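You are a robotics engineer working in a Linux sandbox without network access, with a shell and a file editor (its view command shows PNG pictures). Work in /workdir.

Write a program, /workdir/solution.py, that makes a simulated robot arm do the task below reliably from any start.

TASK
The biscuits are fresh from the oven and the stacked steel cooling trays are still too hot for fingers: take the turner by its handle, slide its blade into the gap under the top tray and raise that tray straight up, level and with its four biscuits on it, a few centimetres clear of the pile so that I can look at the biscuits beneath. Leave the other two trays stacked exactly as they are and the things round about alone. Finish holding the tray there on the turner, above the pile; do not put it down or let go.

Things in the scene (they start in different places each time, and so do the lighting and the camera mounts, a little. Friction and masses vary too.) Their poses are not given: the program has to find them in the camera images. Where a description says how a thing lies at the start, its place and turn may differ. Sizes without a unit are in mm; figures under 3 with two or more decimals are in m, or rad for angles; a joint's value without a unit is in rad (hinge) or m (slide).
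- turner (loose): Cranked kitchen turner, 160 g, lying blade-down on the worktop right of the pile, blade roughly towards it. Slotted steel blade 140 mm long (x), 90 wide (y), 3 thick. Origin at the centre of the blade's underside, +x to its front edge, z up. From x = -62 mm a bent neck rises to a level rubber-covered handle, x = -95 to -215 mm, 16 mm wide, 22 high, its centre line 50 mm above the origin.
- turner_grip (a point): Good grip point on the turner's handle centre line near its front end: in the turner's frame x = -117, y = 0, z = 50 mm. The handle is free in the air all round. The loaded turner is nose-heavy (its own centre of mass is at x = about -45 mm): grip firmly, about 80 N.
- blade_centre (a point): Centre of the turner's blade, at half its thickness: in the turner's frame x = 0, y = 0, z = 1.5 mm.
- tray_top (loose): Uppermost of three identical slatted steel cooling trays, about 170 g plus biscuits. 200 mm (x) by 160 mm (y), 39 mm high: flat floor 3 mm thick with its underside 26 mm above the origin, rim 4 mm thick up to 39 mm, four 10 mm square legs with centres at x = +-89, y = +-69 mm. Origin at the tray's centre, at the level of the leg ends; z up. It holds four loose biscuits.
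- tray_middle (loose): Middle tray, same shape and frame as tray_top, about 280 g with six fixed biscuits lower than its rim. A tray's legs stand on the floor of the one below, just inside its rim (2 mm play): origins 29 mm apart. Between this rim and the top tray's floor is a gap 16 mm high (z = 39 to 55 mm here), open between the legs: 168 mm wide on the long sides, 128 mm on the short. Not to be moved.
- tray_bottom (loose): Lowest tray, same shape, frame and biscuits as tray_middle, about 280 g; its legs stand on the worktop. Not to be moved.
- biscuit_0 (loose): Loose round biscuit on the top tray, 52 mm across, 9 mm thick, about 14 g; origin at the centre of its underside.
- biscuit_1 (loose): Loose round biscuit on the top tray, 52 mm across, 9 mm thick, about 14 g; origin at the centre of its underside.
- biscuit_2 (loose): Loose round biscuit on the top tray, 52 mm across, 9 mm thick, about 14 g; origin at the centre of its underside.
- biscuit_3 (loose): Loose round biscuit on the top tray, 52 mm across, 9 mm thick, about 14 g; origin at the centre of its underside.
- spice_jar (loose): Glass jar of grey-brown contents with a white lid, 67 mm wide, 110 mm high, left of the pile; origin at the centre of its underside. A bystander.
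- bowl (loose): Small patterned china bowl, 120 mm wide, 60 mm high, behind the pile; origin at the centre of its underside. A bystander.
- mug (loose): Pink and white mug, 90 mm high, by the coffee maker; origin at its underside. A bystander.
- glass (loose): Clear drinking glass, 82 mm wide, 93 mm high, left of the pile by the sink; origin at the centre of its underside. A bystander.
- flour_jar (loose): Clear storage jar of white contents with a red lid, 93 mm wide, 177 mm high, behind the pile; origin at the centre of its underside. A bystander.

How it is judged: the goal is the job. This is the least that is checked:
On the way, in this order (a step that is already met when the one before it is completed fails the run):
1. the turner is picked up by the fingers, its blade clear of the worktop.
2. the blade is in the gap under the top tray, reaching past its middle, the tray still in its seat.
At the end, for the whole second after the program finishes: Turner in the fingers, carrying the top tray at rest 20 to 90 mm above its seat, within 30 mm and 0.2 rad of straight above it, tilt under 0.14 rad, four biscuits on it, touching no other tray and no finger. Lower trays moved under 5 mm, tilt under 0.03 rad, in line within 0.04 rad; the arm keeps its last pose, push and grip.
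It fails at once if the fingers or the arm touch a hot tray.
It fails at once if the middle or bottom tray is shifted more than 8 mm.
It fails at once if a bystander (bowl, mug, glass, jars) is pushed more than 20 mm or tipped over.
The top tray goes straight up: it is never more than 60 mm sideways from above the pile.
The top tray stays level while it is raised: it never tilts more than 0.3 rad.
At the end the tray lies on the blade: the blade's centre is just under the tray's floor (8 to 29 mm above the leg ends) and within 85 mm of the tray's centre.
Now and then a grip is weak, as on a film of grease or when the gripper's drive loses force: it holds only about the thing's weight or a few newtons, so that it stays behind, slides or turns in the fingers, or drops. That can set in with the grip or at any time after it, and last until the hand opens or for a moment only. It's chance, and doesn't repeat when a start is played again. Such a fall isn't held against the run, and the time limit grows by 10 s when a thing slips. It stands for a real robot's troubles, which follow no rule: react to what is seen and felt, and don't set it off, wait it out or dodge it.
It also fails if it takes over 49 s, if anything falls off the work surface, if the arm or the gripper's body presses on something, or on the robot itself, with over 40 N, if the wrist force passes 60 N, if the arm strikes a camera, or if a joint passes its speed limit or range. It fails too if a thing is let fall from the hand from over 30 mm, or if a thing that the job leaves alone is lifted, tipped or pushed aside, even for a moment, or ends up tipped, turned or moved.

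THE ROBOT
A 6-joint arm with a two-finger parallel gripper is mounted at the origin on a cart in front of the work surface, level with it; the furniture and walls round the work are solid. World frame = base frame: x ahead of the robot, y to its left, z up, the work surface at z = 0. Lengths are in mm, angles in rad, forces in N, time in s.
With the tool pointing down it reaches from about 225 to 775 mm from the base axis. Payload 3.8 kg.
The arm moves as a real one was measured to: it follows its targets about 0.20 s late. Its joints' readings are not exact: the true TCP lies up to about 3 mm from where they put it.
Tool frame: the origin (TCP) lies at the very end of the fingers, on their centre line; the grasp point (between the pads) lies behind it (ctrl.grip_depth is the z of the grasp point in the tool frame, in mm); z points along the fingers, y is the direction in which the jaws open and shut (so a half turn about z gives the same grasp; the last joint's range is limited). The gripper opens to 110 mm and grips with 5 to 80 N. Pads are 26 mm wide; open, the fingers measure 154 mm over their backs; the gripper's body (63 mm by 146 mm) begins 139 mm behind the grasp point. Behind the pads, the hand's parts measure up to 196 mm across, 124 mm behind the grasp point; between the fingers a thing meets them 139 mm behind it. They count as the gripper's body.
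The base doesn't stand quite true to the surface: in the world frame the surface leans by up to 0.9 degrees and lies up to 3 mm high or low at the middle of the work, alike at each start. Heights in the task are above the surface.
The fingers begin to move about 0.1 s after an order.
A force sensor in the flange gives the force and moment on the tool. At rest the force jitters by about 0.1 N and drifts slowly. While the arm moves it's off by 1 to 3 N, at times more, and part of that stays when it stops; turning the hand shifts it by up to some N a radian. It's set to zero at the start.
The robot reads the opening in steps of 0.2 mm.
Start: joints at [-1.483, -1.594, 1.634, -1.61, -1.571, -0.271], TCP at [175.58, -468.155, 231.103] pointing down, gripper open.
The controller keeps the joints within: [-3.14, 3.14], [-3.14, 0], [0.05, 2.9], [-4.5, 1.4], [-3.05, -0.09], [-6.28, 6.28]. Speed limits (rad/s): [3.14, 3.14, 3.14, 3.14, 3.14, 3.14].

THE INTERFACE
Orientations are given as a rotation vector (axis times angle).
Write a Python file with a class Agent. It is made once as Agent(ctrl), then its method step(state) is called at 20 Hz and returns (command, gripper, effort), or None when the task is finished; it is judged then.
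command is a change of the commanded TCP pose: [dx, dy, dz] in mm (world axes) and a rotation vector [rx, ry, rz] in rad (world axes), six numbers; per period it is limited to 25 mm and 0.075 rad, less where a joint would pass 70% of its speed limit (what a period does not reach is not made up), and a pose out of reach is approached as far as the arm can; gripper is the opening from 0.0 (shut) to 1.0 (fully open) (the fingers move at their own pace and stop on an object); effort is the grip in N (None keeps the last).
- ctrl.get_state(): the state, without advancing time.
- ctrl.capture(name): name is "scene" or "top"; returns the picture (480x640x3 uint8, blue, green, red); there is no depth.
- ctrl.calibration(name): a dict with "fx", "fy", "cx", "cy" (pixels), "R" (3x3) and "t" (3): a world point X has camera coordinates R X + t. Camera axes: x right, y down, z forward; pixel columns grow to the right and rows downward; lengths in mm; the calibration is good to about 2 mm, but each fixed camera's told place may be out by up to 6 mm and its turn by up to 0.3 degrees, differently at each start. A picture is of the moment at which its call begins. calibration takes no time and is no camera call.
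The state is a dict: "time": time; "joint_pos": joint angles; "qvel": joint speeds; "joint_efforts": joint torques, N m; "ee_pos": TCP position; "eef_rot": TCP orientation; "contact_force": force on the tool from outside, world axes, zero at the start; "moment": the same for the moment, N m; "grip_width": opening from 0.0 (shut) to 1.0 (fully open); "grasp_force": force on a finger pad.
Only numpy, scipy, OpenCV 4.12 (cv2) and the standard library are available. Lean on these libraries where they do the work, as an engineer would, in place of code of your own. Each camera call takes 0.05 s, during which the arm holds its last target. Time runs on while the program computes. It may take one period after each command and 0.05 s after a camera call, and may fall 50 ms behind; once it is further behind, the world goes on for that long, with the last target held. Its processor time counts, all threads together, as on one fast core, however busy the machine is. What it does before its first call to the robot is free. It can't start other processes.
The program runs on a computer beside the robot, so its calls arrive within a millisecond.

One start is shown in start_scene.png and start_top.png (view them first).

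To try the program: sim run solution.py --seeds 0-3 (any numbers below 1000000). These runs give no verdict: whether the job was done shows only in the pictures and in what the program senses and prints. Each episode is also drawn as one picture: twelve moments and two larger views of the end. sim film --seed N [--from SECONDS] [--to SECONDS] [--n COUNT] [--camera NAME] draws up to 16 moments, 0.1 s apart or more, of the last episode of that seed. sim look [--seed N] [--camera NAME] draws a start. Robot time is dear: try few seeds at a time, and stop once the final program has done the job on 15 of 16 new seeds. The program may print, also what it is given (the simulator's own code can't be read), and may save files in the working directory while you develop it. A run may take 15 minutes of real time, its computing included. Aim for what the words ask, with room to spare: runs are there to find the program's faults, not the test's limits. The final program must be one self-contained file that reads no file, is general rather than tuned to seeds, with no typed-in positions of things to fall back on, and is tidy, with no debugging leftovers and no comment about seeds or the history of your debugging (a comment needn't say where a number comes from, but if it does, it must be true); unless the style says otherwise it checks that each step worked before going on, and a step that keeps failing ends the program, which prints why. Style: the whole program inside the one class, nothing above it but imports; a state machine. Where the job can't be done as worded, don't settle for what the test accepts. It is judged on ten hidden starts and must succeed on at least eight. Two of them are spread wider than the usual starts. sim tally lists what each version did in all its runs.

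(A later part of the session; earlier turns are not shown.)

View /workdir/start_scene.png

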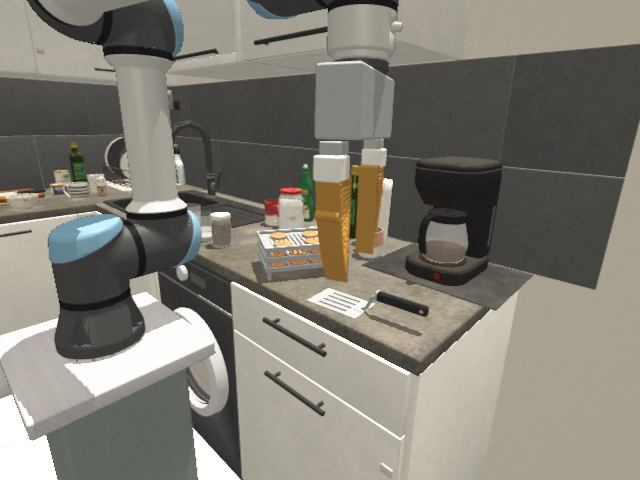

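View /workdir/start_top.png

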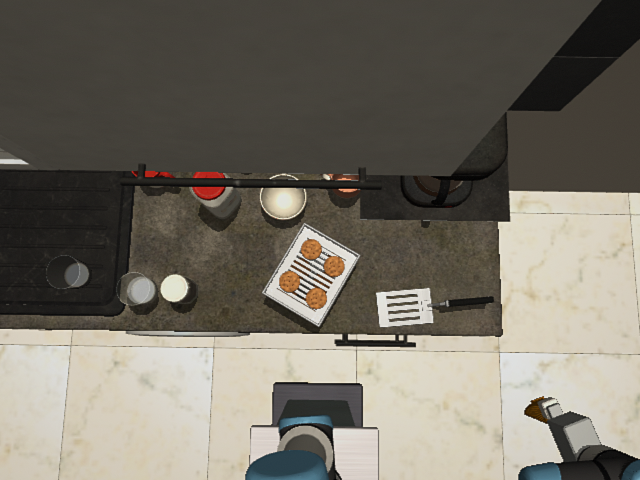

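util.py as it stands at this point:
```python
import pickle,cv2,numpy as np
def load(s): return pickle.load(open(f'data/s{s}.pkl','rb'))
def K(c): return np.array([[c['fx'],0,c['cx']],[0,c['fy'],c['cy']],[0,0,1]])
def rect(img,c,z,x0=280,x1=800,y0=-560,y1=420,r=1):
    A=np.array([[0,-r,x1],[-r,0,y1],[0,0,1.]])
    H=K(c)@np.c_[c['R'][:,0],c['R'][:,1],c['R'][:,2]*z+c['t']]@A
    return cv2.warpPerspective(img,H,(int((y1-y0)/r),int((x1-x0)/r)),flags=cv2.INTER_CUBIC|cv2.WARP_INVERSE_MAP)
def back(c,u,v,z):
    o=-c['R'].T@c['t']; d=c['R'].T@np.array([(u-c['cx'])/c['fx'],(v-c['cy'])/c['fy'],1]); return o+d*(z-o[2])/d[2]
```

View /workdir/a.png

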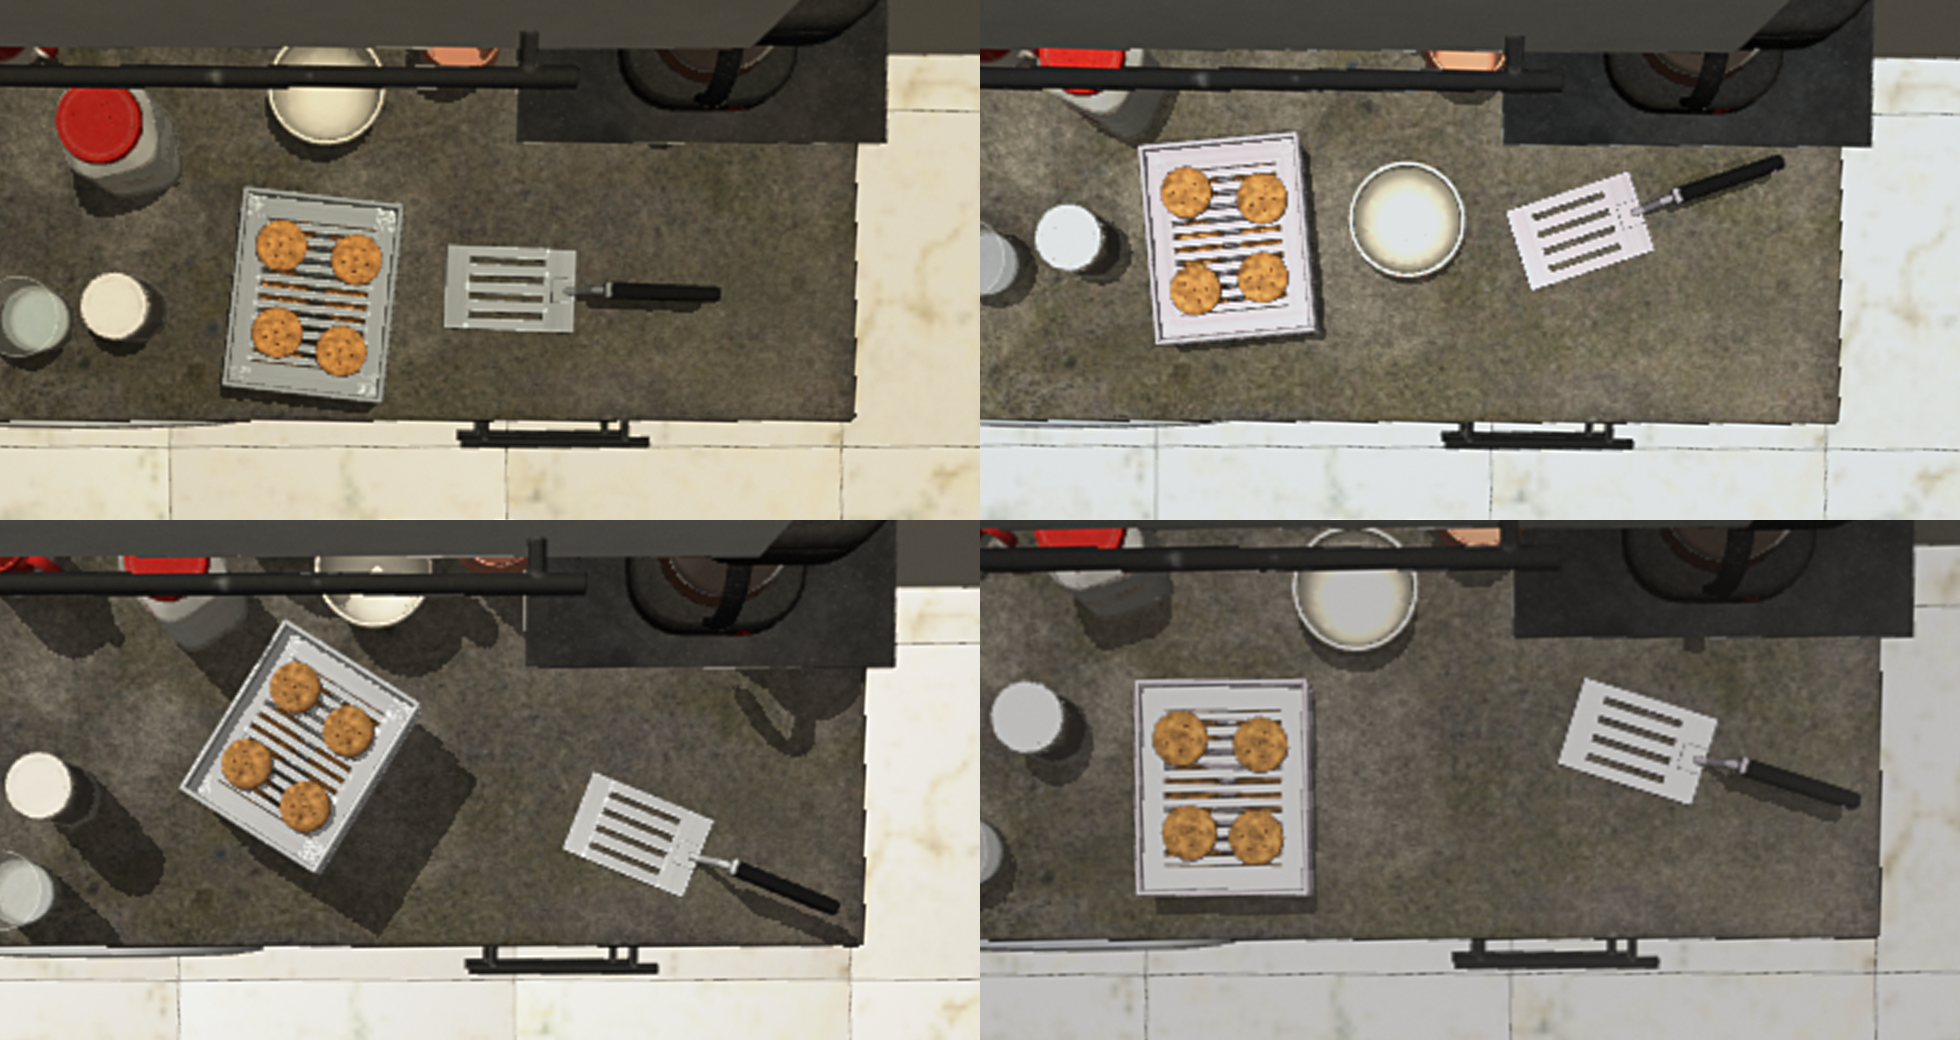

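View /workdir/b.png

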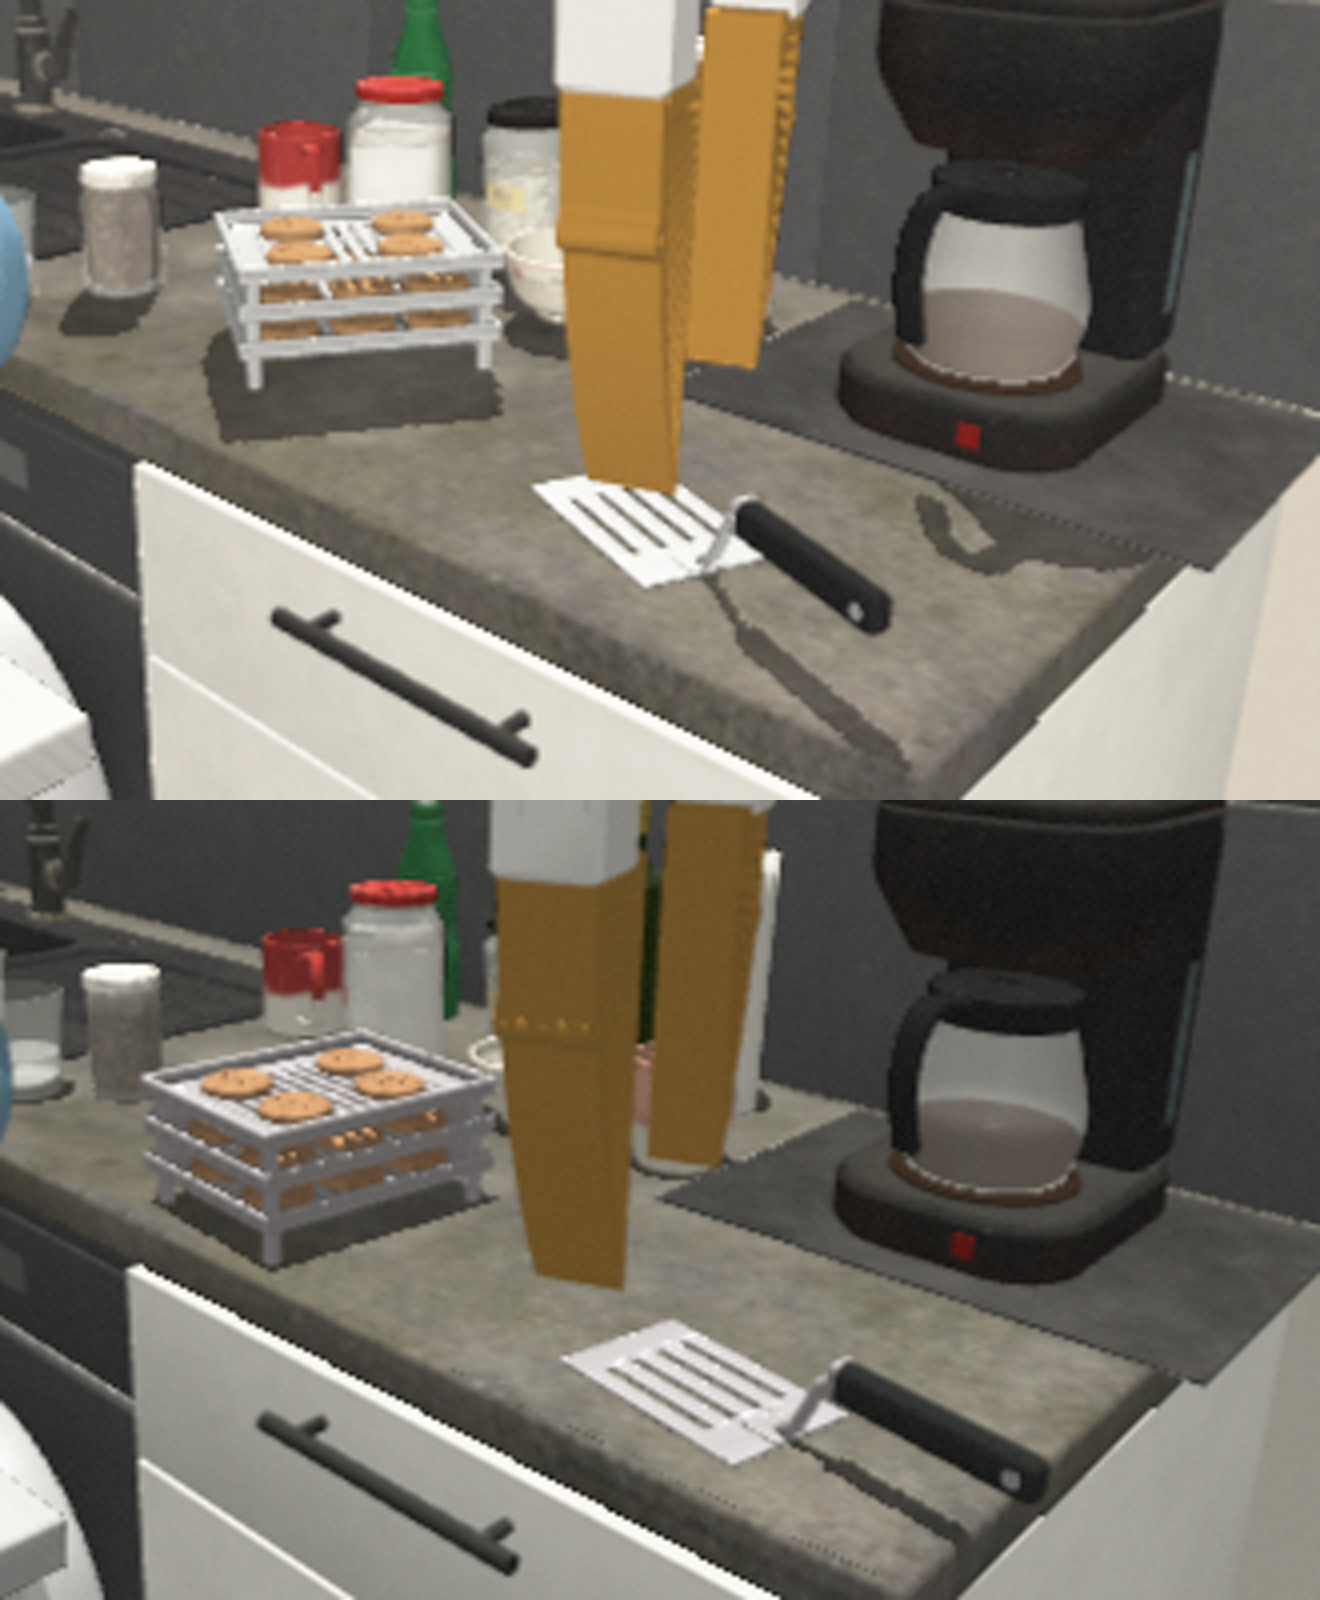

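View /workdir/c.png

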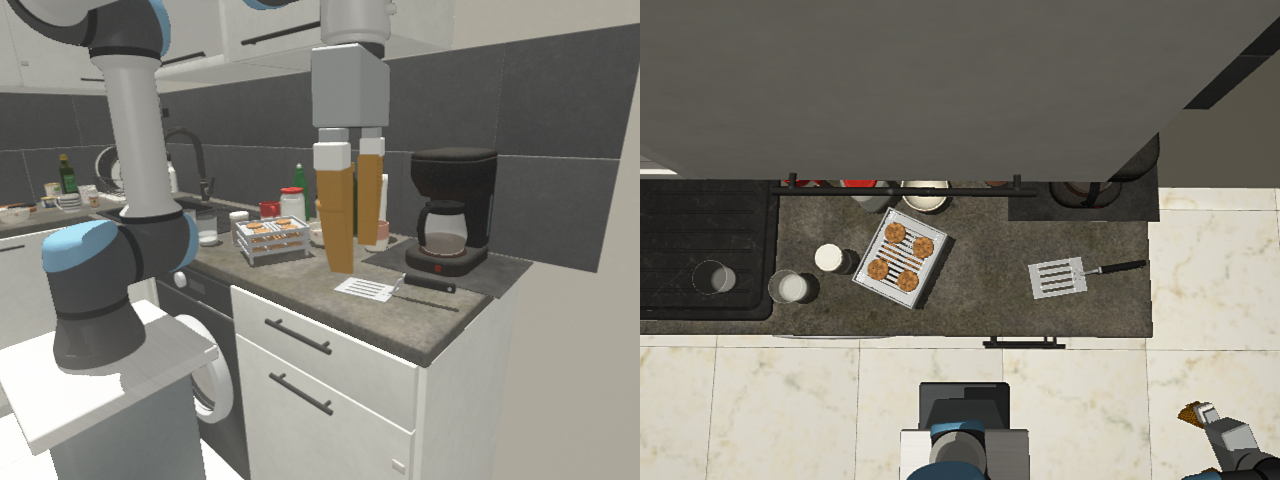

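```bash
cd /workdir; cat > t1.py <<'E'
from util import *
from scipy.optimize import minimize
from scipy.ndimage import map_coordinates as mc
d=load(0)
P=lambda c:K(c)@np.c_[c['R'],c['t']]
for a,b in (((132,191),(242,42)),):
    X=cv2.triangulatePoints(P(d['top'][1]),P(d['scene'][1]),np.array(a,float),np.array(b,float));print((X[:3]/X[3]).T)
for z in (450,500,550,600): print(z,back(d['top'][1],300,180,z),back(d['top'][1],132,191,z),back(d['top'][1],395,193,z),back(d['scene'][1],225,66,z),back(d['scene'][1],290,59,z))
acc=[]
for s in range(16):
    img,c=load(s)['top']
    r=rect(img,c,3); g=r.min(2)
    m=(g>110).astype(np.uint8); m=cv2.morphologyEx(m,cv2.MORPH_CLOSE,np.ones((13,13)));m=cv2.morphologyEx(m,cv2.MORPH_OPEN,cv2.getStructuringElement(2,(15,15)))
    for k in cv2.findContours(m,0,1)[0]:
        (u,v),(w,h),a=cv2.minAreaRect(k)
        if abs(max(w,h)-140)<14 and abs(min(w,h)-90)<10:
            if w<h:a-=90
            M=cv2.getRotationMatrix2D((u,v),a,4);M[:,2]+=np.array([400-u,240-v])
            acc.append(cv2.warpAffine(r,M,(1400,480),flags=cv2.INTER_CUBIC));print(s,round(800-v),round(420-u),round(a),w,h)
cv2.imwrite('a.png',np.mean(acc,0).astype(np.uint8))
m=np.mean(acc,0).mean(2)
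print(np.round(m[::4,380:420].mean(1))); print(np.round(m[[190,205,275,290],::4].mean(0))[:190])
E
python3 t1.py
```

View /workdir/a.png

```text
[[598.1249897  272.57197386 649.0276253 ]]
450 [668.98195497  46.62420094 450.        ] [647.93208087 347.65031911 450.        ] [ 645.3381908  -123.75655755  450.        ] [  30.86854803 -435.91687883  450.        ] [  50.98373157 -498.8952397   450.        ]
500 [655.15060847  44.13952631 500.        ] [635.23702561 328.91598229 500.        ] [ 632.78315608 -117.04392469  500.        ] [ 229.2452769  -154.85316902  500.        ] [ 267.79022231 -275.53302646  500.        ]
550 [641.31926197  41.65485168 550.        ] [622.54197036 310.18164547 550.        ] [ 620.22812136 -110.33129184  550.        ] [427.62200576 126.21054079 550.        ] [484.59671304 -52.17081323 550.        ]
600 [627.48791547  39.17017705 600.        ] [609.84691511 291.44730865 600.        ] [ 607.67308664 -103.61865898  600.        ] [625.99873463 407.2742506  600.        ] [701.40320378 171.19140001 600.        ]
0 534 -237 -9 91.07704162597656 143.19151306152344
1 519 -95 2 138.8253631591797 90.2625503540039
2 588 -173 -2 91.927490234375 141.4805145263672
3 469 -310 10 142.3140411376953 91.37593078613281
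4 581 -193 -18 91.30860900878906 144.23728942871094
5 548 -275 33 140.55218505859375 91.5706787109375
6 579 -237 17 141.44200134277344 90.6159439086914
7 548 -315 -3 90.5825424194336 141.11573791503906
8 500 -312 -4 92.11628723144531 144.0703887939453
9 523 -192 -5 92.09568786621094 142.47654724121094
10 502 -282 -8 91.41767883300781 141.0314483642578
11 492 -235 22 144.9465789794922 90.81222534179688
12 537 -111 15 141.74176025390625 91.13142395019531
13 472 -163 21 141.36595153808594 91.32427978515625
14 517 -243 3 141.71522521972656 91.7120361328125
15 564 -203 -15 93.37952423095703 142.9546661376953
[ 86.  87.  87.  87.  87.  87.  87.  86.  86.  85.  83.  82.  80.  83.
  99. 131. 170. 198. 207. 204. 200. 199. 201. 205. 211. 211. 191. 150.
 106.  77.  69.  69.  72.  84. 112. 152. 188. 205. 206. 202. 200. 201.
 204. 209. 213. 202. 168. 122.  85.  69.  67.  69.  77. 100. 138. 178.
 202. 208. 204. 201. 201. 202. 207. 214. 211. 186. 142.  99.  76.  70.
  70.  75.  92. 127. 169. 199. 209. 206. 202. 201. 202. 205. 211. 212.
 196. 158. 113.  81.  69.  69.  73.  85. 112. 152. 188. 206. 208. 204.
 202. 202. 204. 210. 215. 206. 173. 127.  91.  76.  77.  82.  85.  87.
  87.  88.  88.  88.  88.  88.  89.  89.]
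[ 83.  83.  83.  83.  82.  82.  83.  83.  84.  84.  83.  83.  83.  83.
  83.  83.  84.  84.  84.  84.  84.  84.  83.  83.  82.  80.  77.  75.
  79. 100. 136. 175. 200. 207. 205. 202. 200. 199. 198. 198. 198. 198.
 199. 199. 199. 198. 198. 198. 198. 199. 200. 203. 205. 200. 179. 147.
 114.  92.  82.  80.  81.  84.  86.  86.  86.  86.  86.  86.  86.  86.
  85.  83.  82.  82.  84.  87.  88.  89.  87.  86.  86.  86.  87.  90.
  91.  91.  89.  87.  86.  87.  87.  88.  88.  88.  88.  88.  88.  87.
  87.  87.  87.  88.  88.  88.  87.  87.  85.  85.  86.  86.  88.  89.
  89.  89.  88.  86.  85.  84.  84.  85.  86.  86.  86.  85.  84.  84.
  84.  85.  87.  89.  89.  87.  83.  81.  89. 114. 151. 183. 201. 204.
 203. 202. 196. 183. 172. 169. 176. 184. 187. 186. 186. 187. 188. 189.
 189. 189. 189. 189. 190. 192. 192. 193. 193. 193. 194. 196. 198. 190.
 169. 137. 107.  88.  81.  80.  80.  82.  83.  84.  83.  83.  82.  81.
  80.  78.  77.  77.  76.  76.  76.  76.]
```

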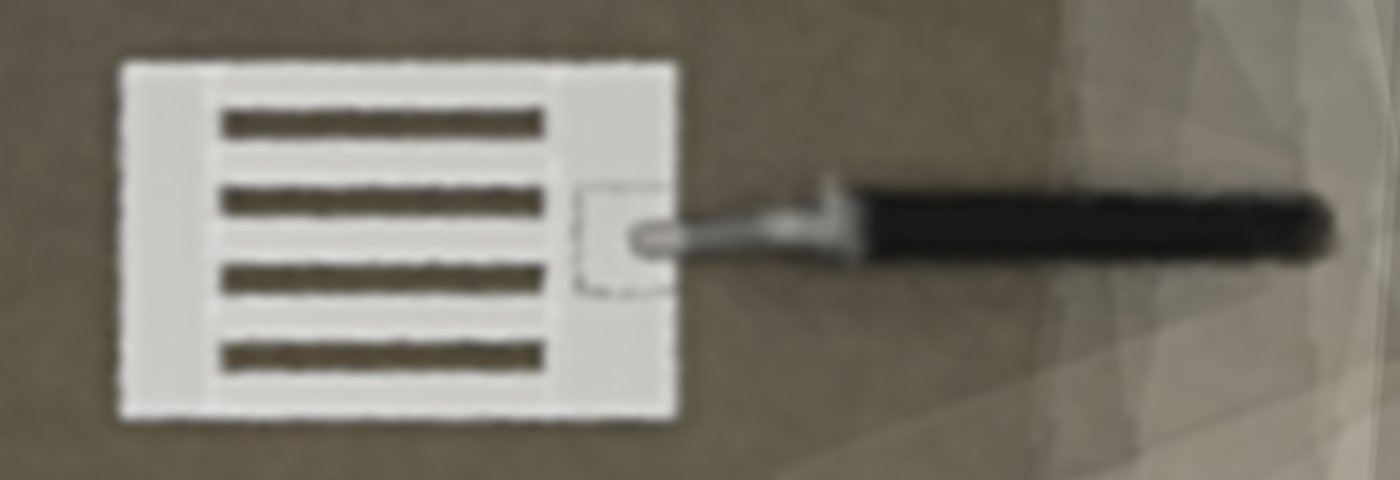

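```bash
cd /workdir; cat > vis.py <<'E'
import cv2
import numpy as np
from scipy.ndimage import map_coordinates
from scipy.optimize import least_squares
from scipy.spatial.transform import Rotation


class Vis:
    BLADE_LENGTH, BLADE_WIDTH, BLADE_THICKNESS = 140.0, 90.0, 3.0
    SLOT_X, SLOT_Y, SLOT_WIDTH = (-36.0, 44.5), (-29.1, -9.7, 9.7, 29.1), 7.5
    HANDLE_X, HANDLE_WIDTH, HANDLE_Z = (-215.0, -95.0), 16.0, 50.0
    TRAY_LENGTH, TRAY_WIDTH = 200.0, 160.0
    PILE_BOTTOM, PILE_TOP = 26.0, 97.0
    BISCUIT_DIAMETER = 52.0
    VIEW_X, VIEW_Y = (280.0, 800.0), (-620.0, 460.0)

    @staticmethod
    def pose(position=(0, 0, 0), yaw=0.0, pitch=0.0, roll=0.0):
        matrix = np.eye(4)
        matrix[:3, :3] = Rotation.from_euler("ZYX", [yaw, pitch, roll]).as_matrix()
        matrix[:3, 3] = position
        return matrix

    @staticmethod
    def transform(pose, points):
        return np.asarray(points, float) @ pose[:3, :3].T + pose[:3, 3]

    def look(self, name):
        image, cal = self.ctrl.capture(name), self.ctrl.calibration(name)
        intrinsics = np.array([[cal["fx"], 0, cal["cx"]], [0, cal["fy"], cal["cy"]], [0, 0, 1]])
        return image, intrinsics @ np.column_stack([cal["R"], cal["t"]])

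    @staticmethod
    def project(camera, points):
        pixels = points @ camera[:, :3].T + camera[:, 3]
        return pixels[..., :2] / pixels[..., 2:]

    def sample(self, grey, camera, points):
        pixels = self.project(camera, points)
        return map_coordinates(grey, [pixels[..., 1], pixels[..., 0]], order=1, mode="nearest")

    @staticmethod
    def steel(image):
        return image.min(axis=2).astype(np.float32)

    def plan_view(self, image, camera, height, cell):
        """Resample a picture on a level plane; columns run along x and rows along y."""
        (x0, x1), (y0, y1) = self.VIEW_X, self.VIEW_Y
        to_world = np.array([[cell, 0, x0], [0, cell, y0], [0, 0, height], [0, 0, 1]])
        size = int((x1 - x0) / cell), int((y1 - y0) / cell)
        view = cv2.warpPerspective(image, camera @ to_world, size, flags=cv2.INTER_LINEAR | cv2.WARP_INVERSE_MAP)
        return view, to_world

    @staticmethod
    def rectangle_edges(x, y, z, sign, step=5.0):
        """Points round a level rectangle, with normals towards the darker side."""
        rows = []
        for side, outward in enumerate((-sign, sign)):
            rows += [(u, y[side], z, 0, outward, 0) for u in np.arange(x[0] + 5, x[1] - 4, step)]
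            rows += [(x[side], v, z, outward, 0, 0) for v in np.arange(y[0] + 3.5, y[1] - 3, step)]
        return np.array(rows)

    def blade_edges(self):
        x, y, z = self.BLADE_LENGTH / 2, self.BLADE_WIDTH / 2, self.BLADE_THICKNESS
        outline = self.rectangle_edges((-x, x), (-y, y), z, 1)
        outline = outline[(outline[:, 0] > -x) | (np.abs(outline[:, 1]) > 20)]
        half = self.SLOT_WIDTH / 2
        slots = [self.rectangle_edges(self.SLOT_X, (v - half, v + half), z, -1, 10.0) for v in self.SLOT_Y]
        return np.vstack([outline] + slots)

    def handle_edges(self):
        half = self.HANDLE_WIDTH / 2
        edges = self.rectangle_edges(self.HANDLE_X, (-half, half), self.HANDLE_Z, -1)
        return edges[edges[:, 3] == 0]

    def pile_edges(self, camera, pose):
        x, y = self.TRAY_LENGTH / 2, self.TRAY_WIDTH / 2
        edges = self.rectangle_edges((-x, x), (-y, y), self.PILE_TOP, 1)
        eye = self.transform(np.linalg.inv(pose), -np.linalg.solve(camera[:, :3], camera[:, 3]))
        edges[np.sum((eye - edges[:, :3]) * edges[:, 3:], axis=1) > 0, 2] = self.PILE_BOTTOM
        return edges

    def fit_edges(self, grey, camera, edges, make_pose, start, reaches=(8.0, 4.0, 3.0)):
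        """Pull model edges onto the picture's edges; returns the parameters and the share found."""
        params = np.array(start, float)
        for reach in reaches:
            pose = make_pose(params)
            points, normals = self.transform(pose, edges[:, :3]), edges[:, 3:] @ pose[:3, :3].T
            offsets = np.arange(-reach - 2, reach + 2.1, 0.5)
            profile = self.sample(grey, camera, points[:, None] + offsets[:, None] * normals[:, None])
            drop = profile[:, :-8] - profile[:, 8:]
            shift, seen = offsets[4:-4][drop.argmax(axis=1)], drop.max(axis=1) > 12
            if seen.sum() < 10:
                return params, 0.0
            target = self.project(camera, points + shift[:, None] * normals)[seen]
            along = self.project(camera, points + np.cross(normals, pose[:3, 2]))[seen] - self.project(camera, points)[seen]
            across = along[:, ::-1] * (1, -1) / np.linalg.norm(along, axis=1, keepdims=True)
            fit = least_squares(
                lambda p: np.sum((self.project(camera, self.transform(make_pose(p), edges[seen, :3])) - target) * across, axis=1),
                params, loss="soft_l1", f_scale=0.3, x_scale="jac", max_nfev=8)
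            params = fit.x
        return params, np.sum(np.abs(fit.fun) < 0.8) / len(edges)

    def blade_template(self, yaw, cell):
        grid = np.arange(-93.0, 93.1, cell)
        x, y = np.meshgrid(grid, grid)
        u, v = x * np.cos(yaw) + y * np.sin(yaw), y * np.cos(yaw) - x * np.sin(yaw)
        outside = np.maximum(np.abs(u) - self.BLADE_LENGTH / 2, np.abs(v) - self.BLADE_WIDTH / 2)
        slot = (u > self.SLOT_X[0]) & (u < self.SLOT_X[1]) & (np.abs(v[..., None] - self.SLOT_Y).min(axis=2) < self.SLOT_WIDTH / 2)
        template = np.zeros(x.shape, np.float32)
        for region in ((outside > 0) & (outside < 10), slot):
            template[region] -= 1 / region.sum()
        for region in ((outside <= 0) & (outside > -10), (outside <= -10) & ~slot):
            template[region] += 1 / region.sum()
        return cv2.GaussianBlur(template, (3, 3), 0.6)

    def find_turner(self, image, camera, pile):
        grey, cell = self.steel(image), 3.0
        view, to_world = self.plan_view(np.log(grey + 30), camera, self.BLADE_THICKNESS, cell)
        corners = self.transform(pile, [(x, y, self.PILE_TOP) for x, y in ((-100, -80), (100, -80), (100, 80), (-100, 80))])
        hidden = cv2.perspectiveTransform(self.project(camera, corners)[None], np.linalg.inv(camera @ to_world))
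        guesses = []
        for yaw in np.arange(0, np.pi, np.pi / 24):
            response = cv2.filter2D(view, -1, self.blade_template(yaw, cell))
            cv2.fillConvexPoly(response, hidden[0].astype(np.int32), 0)
            _, score, _, (column, row) = cv2.minMaxLoc(response)
            guesses.append((score, *(to_world @ (column, row, 1))[:2], yaw))
        _, x, y, yaw = max(guesses)
        def flat(p):
            return self.pose((p[0], p[1], 0), p[2])
        handle = [(u, 0, self.HANDLE_Z) for u in np.linspace(-205, -105, 11)]
        edges = np.vstack([self.blade_edges(), self.handle_edges()])
        fits = [self.fit_edges(grey, camera, edges, flat, (x, y, a)) for a in (yaw, yaw - np.pi)]
        params, found = max(fits, key=lambda f: f[1])
        print(np.round(max(guesses),2), [round(f[1],2) for f in fits])
        return flat(params), found

    def find_biscuits(self, image, camera, height):
        cell = 2.0
        view, to_world = self.plan_view(image, camera, height, cell)
        mask = cv2.inRange(cv2.cvtColor(view, cv2.COLOR_BGR2HSV), (7, 100, 80), (30, 255, 255))
        mask = cv2.morphologyEx(mask, cv2.MORPH_CLOSE, np.ones((2, 2)))
        radius = self.BISCUIT_DIAMETER / 2 / cell
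        grid = np.arange(-int(radius * 1.3), int(radius * 1.3) + 1)
        distance = np.hypot(*np.meshgrid(grid, grid)) / radius
        disc, ring = distance < 0.95, (distance > 1.05) & (distance < 1.3)
        response = cv2.filter2D(mask / 255.0, -1, disc / disc.sum() - ring / ring.sum())
        centres = []
        while response.max() > 0.5:
            _, sc, _, spot = cv2.minMaxLoc(response)
            centres.append((to_world @ (*spot, 1))[:2])
            cv2.circle(response, spot, int(1.7 * radius), 0, -1)
        return np.reshape(centres, (-1, 2))

    def find_pile(self, image, camera):
        biscuits = self.find_biscuits(image, camera, self.PILE_TOP)
        if len(biscuits) < 2:
            return None, 0
        groups = np.linalg.norm(biscuits[:, None] - biscuits, axis=2) < 150
        centre = biscuits[groups[groups.sum(axis=1).argmax()]].mean(axis=0)
        grey = self.steel(image)
        grid = np.arange(-18.0, 18.1, 4.0)
        shifts = np.array([(x, y, 0) for x in grid for y in grid])[:, None]
        guesses = []
        for yaw in np.arange(-np.pi / 2, np.pi / 2, 0.06):
            pose = self.pose((*centre, 0), yaw)
            edges = self.pile_edges(camera, pose)[::3]
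            inner, outer = (self.sample(grey, camera, self.transform(pose, edges[:, :3] + d * edges[:, 3:]) + shifts) for d in (-5, 5))
            score = np.clip(inner - outer, -60, 60).mean(axis=1)
            guesses.append((score.max(), *(centre + shifts[score.argmax(), 0, :2]), yaw))
        def flat(p):
            return self.pose((p[0], p[1], 0), p[2])
        start = max(guesses)[1:]
        params, found = self.fit_edges(grey, camera, self.pile_edges(camera, flat(start)), flat, start)
        print(len(biscuits), np.round(params[:2]-centre,1), np.round(max(guesses),2))
        return flat(params), found
E
cat > t2.py <<'E'
from util import *
from vis import Vis
import time
cv2.setNumThreads(1)
class C:
    def __init__(s,d): s.d=d
    def capture(s,n): return s.d[n][0]
    def calibration(s,n): return s.d[n][1]
out=[]
for s in range(16):
    v=Vis(); v.ctrl=C(load(s)); im,cam=v.look('top')
    t=time.time(); P,f=v.find_pile(im,cam); t1=time.time(); T,g=v.find_turner(im,cam,P); t2=time.time()
    print(s,'pile',P[:2,3].round(1),np.arctan2(P[1,0],P[0,0]).round(3),round(f,2),'turner',T[:2,3].round(1),np.arctan2(T[1,0],T[0,0]).round(3),round(g,2),round(t1-t,2),round(t2-t1,2))
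    big=cv2.resize(im,None,fx=3,fy=3,interpolation=cv2.INTER_CUBIC)
    for X in (v.transform(P,v.pile_edges(cam,P)[:,:3]),v.transform(T,np.vstack([v.blade_edges(),v.handle_edges()])[:,:3])):
        for p in v.project(cam,X): cv2.circle(big,tuple(np.round(p*3+1).astype(int)),1,(0,0,255),-1)
    out.append(big[600:1050,480:1600])
cv2.imwrite('a.png',np.vstack([np.hstack(out[i:i+2]) for i in (0,2,10,12)]))
E
python3 t2.py
```

View /workdir/a.png

```text
4 [0.2 4.3] [ 5.998e+01  5.735e+02  1.650e+02 -4.300e-01]
[   1.07  535.   -236.      1.7 ] [np.float64(0.91), np.float64(0.71)]
0 pile [575.7 163.3] -0.44 0.57 turner [ 533.8 -236.6] 1.726 0.91 0.06 0.1
4 [0.8 0. ] [ 5.532e+01  5.070e+02  1.065e+02 -1.300e-01]
[  1.07 520.   -95.     1.57] [np.float64(0.97), np.float64(0.73)]
1 pile [505.8 108.5] -0.111 1.0 turner [519.  -95.9] 1.523 0.97 0.05 0.09
4 [-2.5  1.5] [ 5.937e+01  5.060e+02  1.030e+02 -1.900e-01]
[   1.04  589.   -173.      1.57] [np.float64(0.95), np.float64(0.72)]
2 pile [501.5 102.5] -0.191 1.0 turner [ 588.3 -173.1] 1.603 0.95 0.05 0.09
4 [-2.9 -2.2] [ 5.869e+01  4.940e+02  5.950e+01 -7.000e-02]
[   1.1   469.   -308.      1.44] [np.float64(0.99), np.float64(0.72)]
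3 pile [497.1  55.3] -0.088 1.0 turner [ 468.9 -308.8] 1.396 0.99 0.05 0.09
4 [0.2 0.1] [5.740e+01 5.655e+02 1.780e+02 1.100e-01]
[   1.03  580.   -191.      1.83] [np.float64(0.96), np.float64(0.76)]
4 pile [563.7 176.1] 0.086 0.6 turner [ 581.1 -192.4] 1.886 0.96 0.06 0.09
4 [-4.1  2.4] [ 5.449e+01  5.065e+02  2.550e+02 -7.000e-02]
[   1.1   547.   -275.      1.05] [np.float64(0.95), np.float64(0.7)]
5 pile [504.4 255.4] -0.037 0.99 turner [ 547.8 -275. ] 0.987 0.95 0.05 0.09
4 [0.1 1.1] [ 6.000e+01  5.265e+02  1.680e+02 -1.000e-02]
[   1.07  580.   -236.      1.31] [np.float64(0.98), np.float64(0.7)]
6 pile [524.6 167.1] 0.002 0.64 turner [ 578.6 -237.2] 1.265 0.98 0.05 0.09
4 [1.7 0.7] [ 5.985e+01  5.100e+02  1.590e+02 -1.000e-02]
[   0.97  547.   -314.      1.57] [np.float64(0.98), np.float64(0.7)]
7 pile [513.7 157.7] -0.014 0.81 turner [ 548.1 -314.7] 1.623 0.98 0.05 0.09
4 [ 2.1 -1.6] [ 6.000e+01  4.975e+02  6.100e+01 -1.300e-01]
[   1.11  499.   -311.      1.7 ] [np.float64(0.99), np.float64(0.69)]
8 pile [493.6  61.4] -0.141 1.0 turner [ 500.  -311.3] 1.639 0.99 0.05 0.09
4 [1.9 0.8] [6.00e+01 5.29e+02 1.88e+02 1.70e-01]
[   1.18  523.   -194.      1.7 ] [np.float64(0.98), np.float64(0.69)]
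9 pile [528.9 186.8] 0.184 0.78 turner [ 522.5 -192.2] 1.653 0.98 0.05 0.09
4 [-1.2 -5.6] [ 5.901e+01  5.140e+02 -2.500e+00 -2.500e-01]
[   1.21  502.   -281.      1.7 ] [np.float64(0.92), np.float64(0.73)]
10 pile [514.8  -6.1] -0.27 1.0 turner [ 501.6 -281.9] 1.698 0.92 0.05 0.09
4 [0.6 0.7] [ 5.851e+01  5.775e+02  1.205e+02 -5.500e-01]
[   1.24  493.   -233.      1.18] [np.float64(0.99), np.float64(0.73)]
11 pile [576.1 123.2] -0.56 0.49 turner [ 492.8 -232.7] 1.185 0.99 0.05 0.09
4 [ 0.8 -0.5] [ 5.825e+01  5.090e+02  2.640e+02 -3.100e-01]
[   1.36  538.   -110.      1.31] [np.float64(0.96), np.float64(0.71)]
12 pile [507.8 265.5] -0.28 1.0 turner [ 537.  -110.9] 1.296 0.96 0.05 0.09
4 [-3.1 -0.1] [ 5.741e+01  5.615e+02  1.700e+02 -5.500e-01]
[   1.29  472.   -164.      1.18] [np.float64(0.98), np.float64(0.71)]
13 pile [560.4 167.9] -0.521 0.97 turner [ 472.2 -163.4] 1.201 0.98 0.05 0.09
4 [-2.7  1.4] [5.958e+01 4.915e+02 1.055e+02 1.100e-01]
[   1.13  517.   -245.      1.57] [np.float64(0.96), np.float64(0.71)]
14 pile [494.8 108.9] 0.115 1.0 turner [ 516.9 -244. ] 1.514 0.96 0.05 0.09
4 [-0.  -5.2] [ 6.00e+01  5.25e+02  1.95e+02 -7.00e-02]
[   1.11  565.   -203.      1.83] [np.float64(0.98), np.float64(0.71)]
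15 pile [523.  191.8] -0.073 0.99 turner [ 564.9 -202.6] 1.841 0.98 0.05 0.09
```

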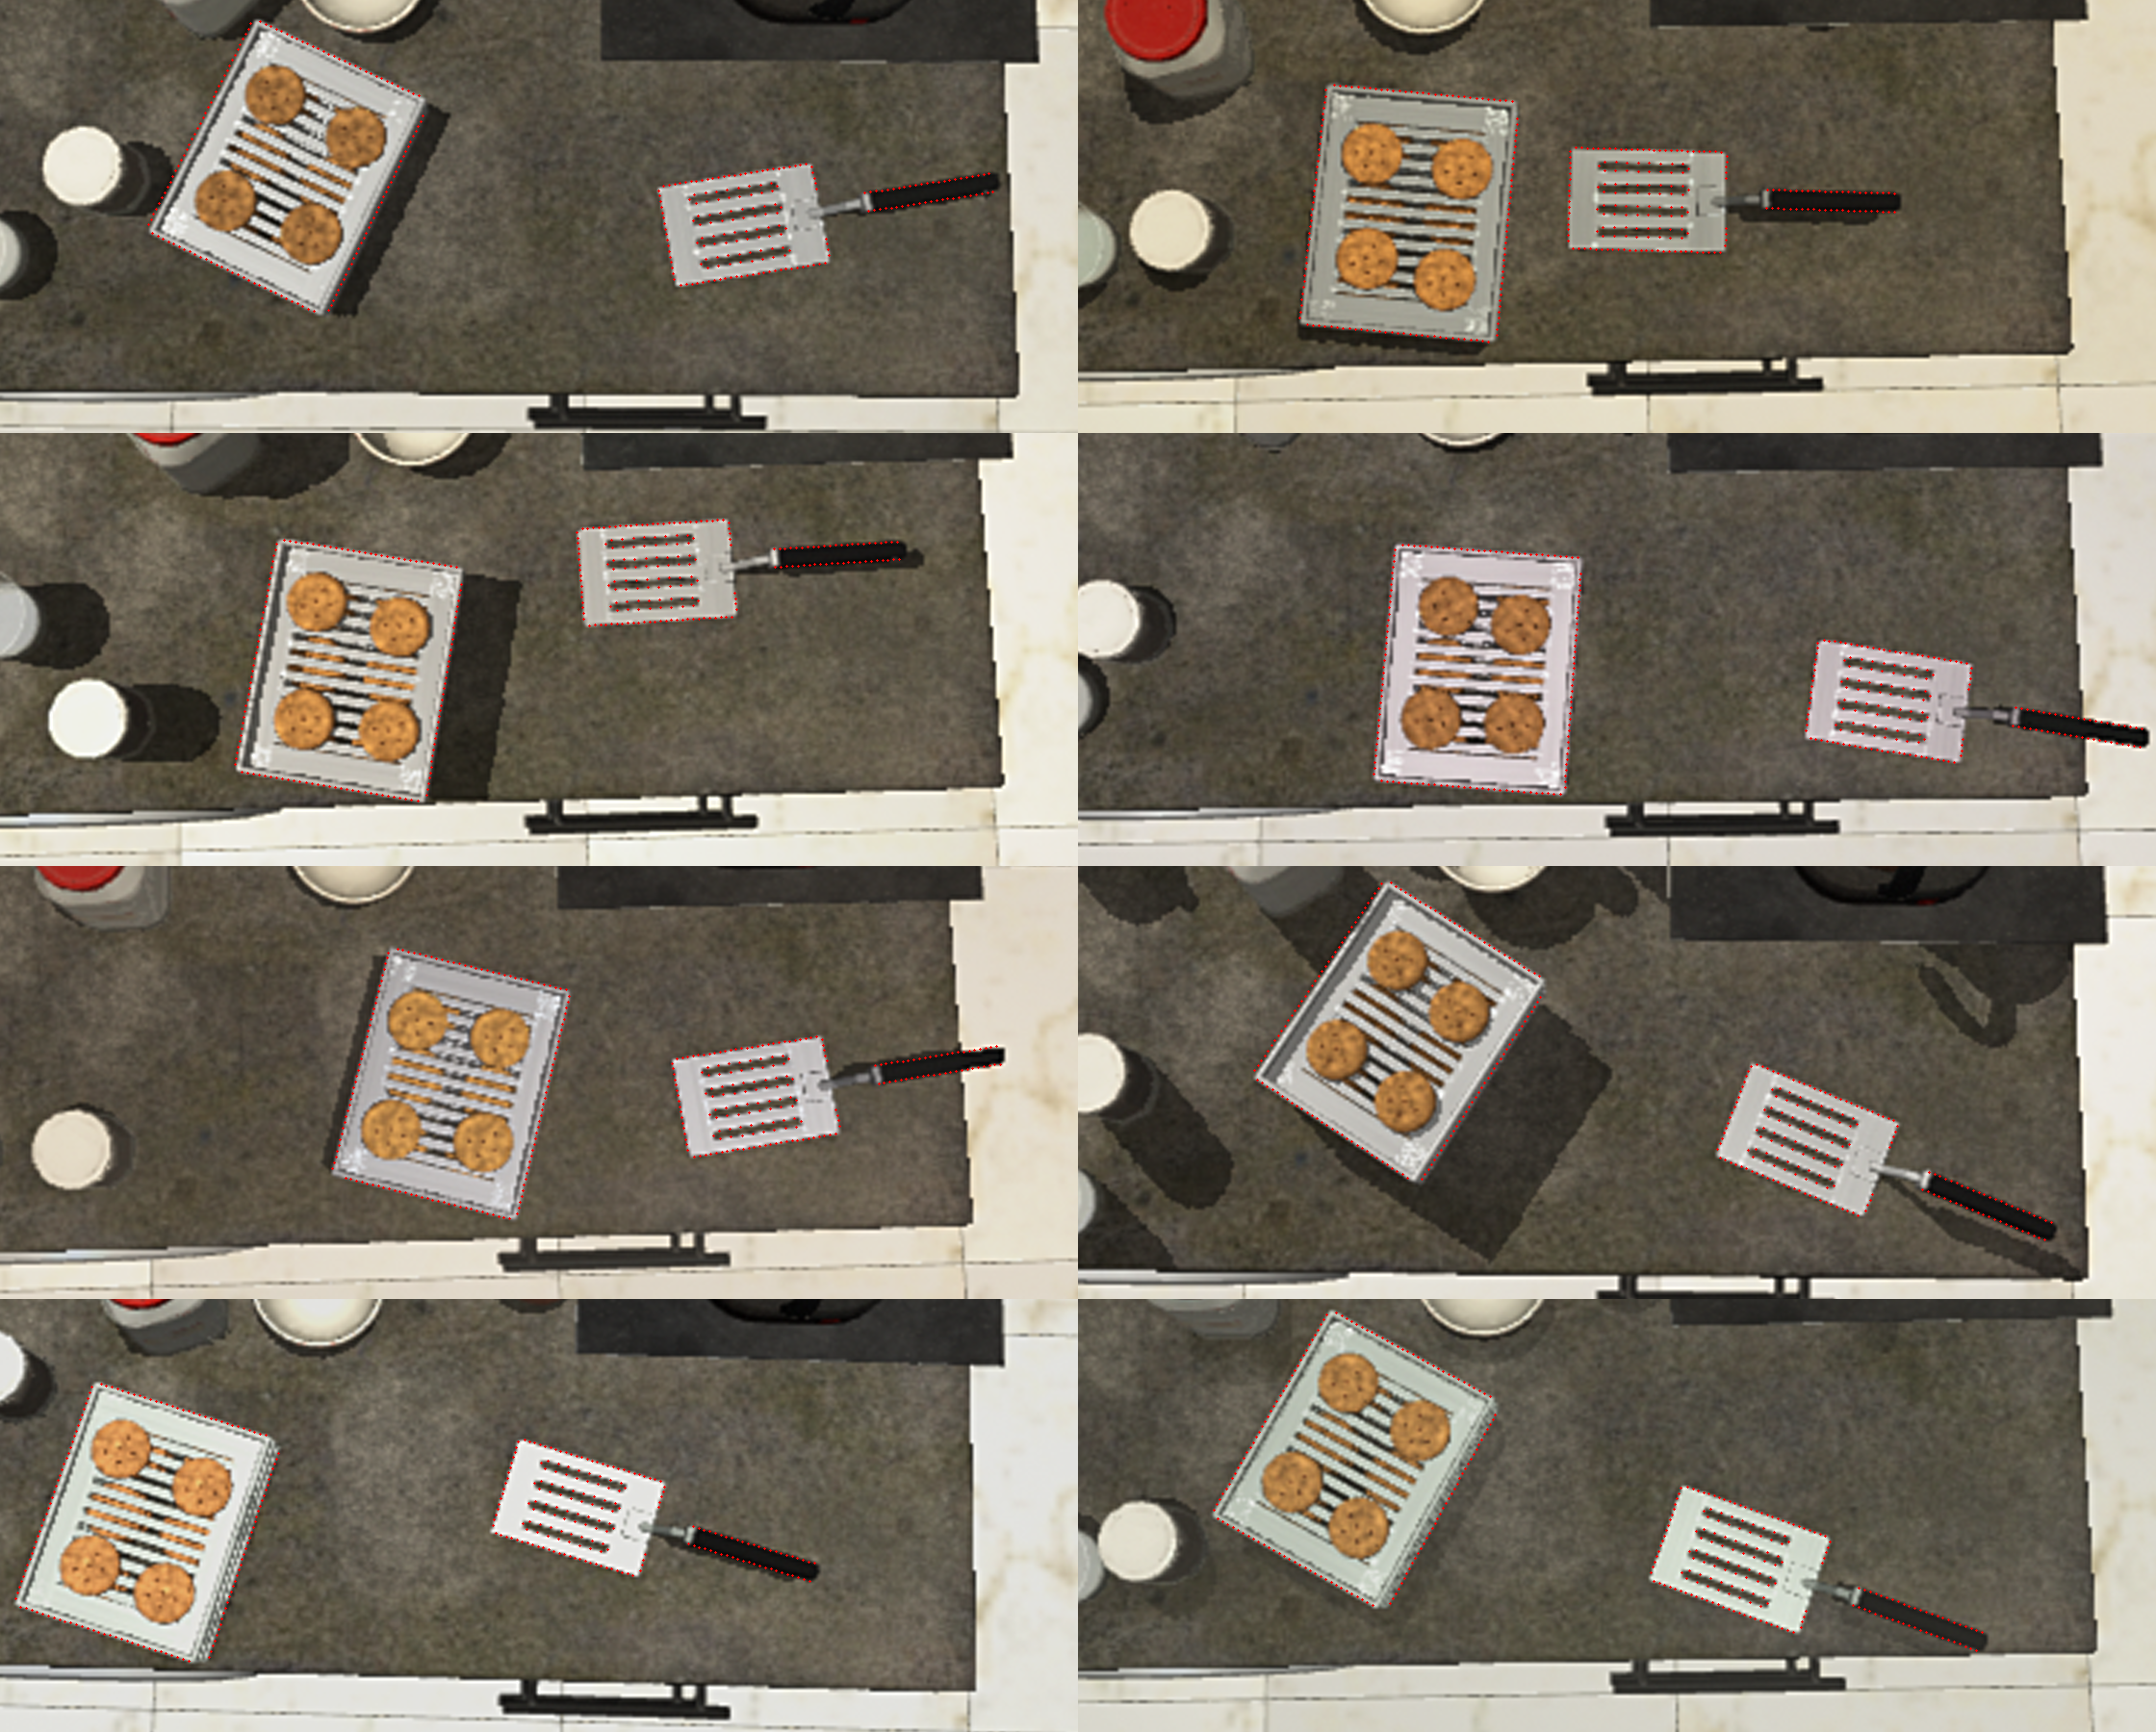

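```bash
cd /workdir; sed -i 's/^        grey = self.steel(image)$/        grey = cv2.morphologyEx(self.steel(image), cv2.MORPH_CLOSE, np.ones((3, 3)))/' vis.py; python3 t2.py | grep pile; mkdir -p logs
cat vis.py > p1.py; cat >> p1.py <<'E'

import pickle
class Agent(Vis):
    def __init__(s, ctrl):
        s.ctrl=ctrl; s.state=ctrl.get_state(); s.log=[]; s.pics=[]; s.tag=''
        s.cmd=s.hand(); s.open=60/110; s.g=s.run()
    def hand(s):
        m=np.eye(4); m[:3,:3]=Rotation.from_rotvec(s.state['eef_rot']).as_matrix(); m[:3,3]=s.state['ee_pos']; return m
    def step(s,st):
        s.state=st; s.log.append((s.tag,st,s.cmd.copy())); old=s.cmd.copy()
        try: next(s.g)
        except StopIteration:
            pickle.dump((s.log,s.pics,s.P,s.T),open('logs/p_%d.pkl'%s.P[0,3],'wb')); print(int(s.P[0,3])); return None
        return np.r_[s.cmd[:3,3]-old[:3,3],Rotation.from_matrix(s.cmd[:3,:3]@old[:3,:3].T).as_rotvec()],s.open,80
    def move(s,goal,T,stop=None):
        a=s.cmd.copy(); r=Rotation.from_matrix(goal[:3,:3]@a[:3,:3].T).as_rotvec(); n=int(T*20)
        for i in range(1,n+1):
            u=i/n; u=u*u*(3-2*u) if stop is None else u
            s.cmd=np.eye(4); s.cmd[:3,3]=a[:3,3]+u*(goal[:3,3]-a[:3,3]); s.cmd[:3,:3]=Rotation.from_rotvec(r*u).as_matrix()@a[:3,:3]
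            yield
            if stop and stop(): return
    def wait(s,T):
        for i in range(int(T*20)): yield
    def snap(s): s.pics.append((s.tag,s.hand(),s.look('top'),s.look('scene')))
    def run(s):
        s.snap(); im,cam=s.look('top'); s.P,_=s.find_pile(im,cam); s.T,_=s.find_turner(im,cam,s.P)
        G=s.pose((-117,0,50-18.9),roll=np.pi); up=lambda z:s.pose((0,0,z))
        s.tag='app'; yield from s.move(up(70)@s.T@G,2); 
        s.tag='down'; yield from s.move(s.T@G,1); yield from s.wait(.6); s.snap()
        s.tag='close'; s.open=0; yield from s.wait(1.5); s.snap()
        s.tag='lift'; yield from s.move(up(15)@s.T@G,.6); yield from s.wait(.8); s.snap()
        s.tag='lift2'; yield from s.move(up(112)@s.T@G,1)
        F=s.P@s.pose(yaw=np.pi/2); B=lambda x,z:F@s.pose((x,0,z))@G
        s.tag='carry'; yield from s.move(B(-138,112),2); yield from s.wait(.8); s.snap()
        f0=s.state['contact_force'][2]
        s.tag='tap'; yield from s.move(B(-138,85),2.7,lambda:s.state['contact_force'][2]-f0>1.5)
        z=s.hand()[2,3]-31.1; print('touch',z); dz=z-97
        s.tag='untap'; yield from s.move(B(-138,103+dz),.5);yield from s.move(B(-168,103+dz),.6)
        s.tag='pre'; yield from s.move(B(-168,75+dz),.7); yield from s.wait(.6); s.snap()
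        s.tag='ins'; yield from s.move(B(-32,75+dz),2.5); yield from s.wait(.6); s.snap()
        s.tag='raise'; yield from s.move(B(-32,81+48+dz),3); yield from s.wait(1); s.snap()
        s.tag='hold'; yield from s.wait(2); s.snap()
E
sim run p1.py --seeds 0-1; ls pics logs
```

```text
0 pile [575.6 163. ] -0.44 0.58 turner [ 533.8 -236.6] 1.726 0.91 0.06 0.09
1 pile [505.8 108.5] -0.111 1.0 turner [519.  -95.9] 1.523 0.97 0.05 0.09
2 pile [501.6 102.5] -0.191 0.97 turner [ 588.3 -173.1] 1.603 0.95 0.05 0.09
3 pile [497.   55.3] -0.088 1.0 turner [ 468.9 -308.8] 1.396 0.99 0.05 0.09
4 pile [563.6 175.7] 0.085 0.51 turner [ 581.1 -192.4] 1.886 0.96 0.05 0.09
5 pile [504.5 255.5] -0.036 0.98 turner [ 547.8 -275. ] 0.987 0.95 0.05 0.09
6 pile [524.6 166.7] 0.002 0.68 turner [ 578.6 -237.2] 1.265 0.98 0.05 0.09
7 pile [513.7 157.7] -0.013 0.68 turner [ 548.1 -314.7] 1.623 0.98 0.05 0.09
8 pile [493.8  61.3] -0.141 0.99 turner [ 500.  -311.3] 1.639 0.99 0.06 0.1
9 pile [528.8 186.5] 0.183 0.74 turner [ 522.5 -192.2] 1.653 0.98 0.05 0.09
10 pile [514.8  -6.2] -0.269 1.0 turner [ 501.6 -281.9] 1.698 0.92 0.05 0.09
11 pile [576.2 123.1] -0.56 0.51 turner [ 492.8 -232.7] 1.185 0.99 0.05 0.09
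12 pile [507.8 265.6] -0.28 0.99 turner [ 537.  -110.9] 1.296 0.96 0.05 0.1
13 pile [560.5 168. ] -0.52 0.99 turner [ 472.2 -163.4] 1.201 0.98 0.05 0.09
14 pile [494.9 108.7] 0.115 1.0 turner [ 516.9 -244. ] 1.514 0.96 0.05 0.1
15 pile [523.  191.8] -0.073 0.94 turner [ 564.9 -202.6] 1.841 0.98 0.05 0.1
seed 0: ran (24.86 s, 0.16 s of it while the program computed)
  peaks (forces smoothed over 0.04 s; joint_speed as a share of its limit): {'wrist_N': 4.17, 'joint_speed': 0.22}
  printed:
    4 [0.1 4. ] [ 6.000e+01  5.735e+02  1.650e+02 -4.300e-01]
    [   1.07  535.   -236.      1.7 ] [np.float64(0.9), np.float64(0.71)]
    touch 107.36267620844342
    575
seed 1: ran (25.71 s, 0.16 s of it while the program computed)
  peaks (forces smoothed over 0.04 s; joint_speed as a share of its limit): {'wrist_N': 4.0, 'joint_speed': 0.31}
  printed:
    4 [0.8 0. ] [ 5.955e+01  5.070e+02  1.105e+02 -1.300e-01]
    [  1.07 520.   -95.     1.57] [np.float64(0.96), np.float64(0.73)]
    touch 98.7851640274402
    505
seed 0 drawn, picture: /workdir/pics/film_20_0.png
seed 1 drawn, picture: /workdir/pics/film_20_1.png
2 run
logs:
p_505.pkl
p_575.pkl

pics:
film_20_0.png
film_20_1.png
```

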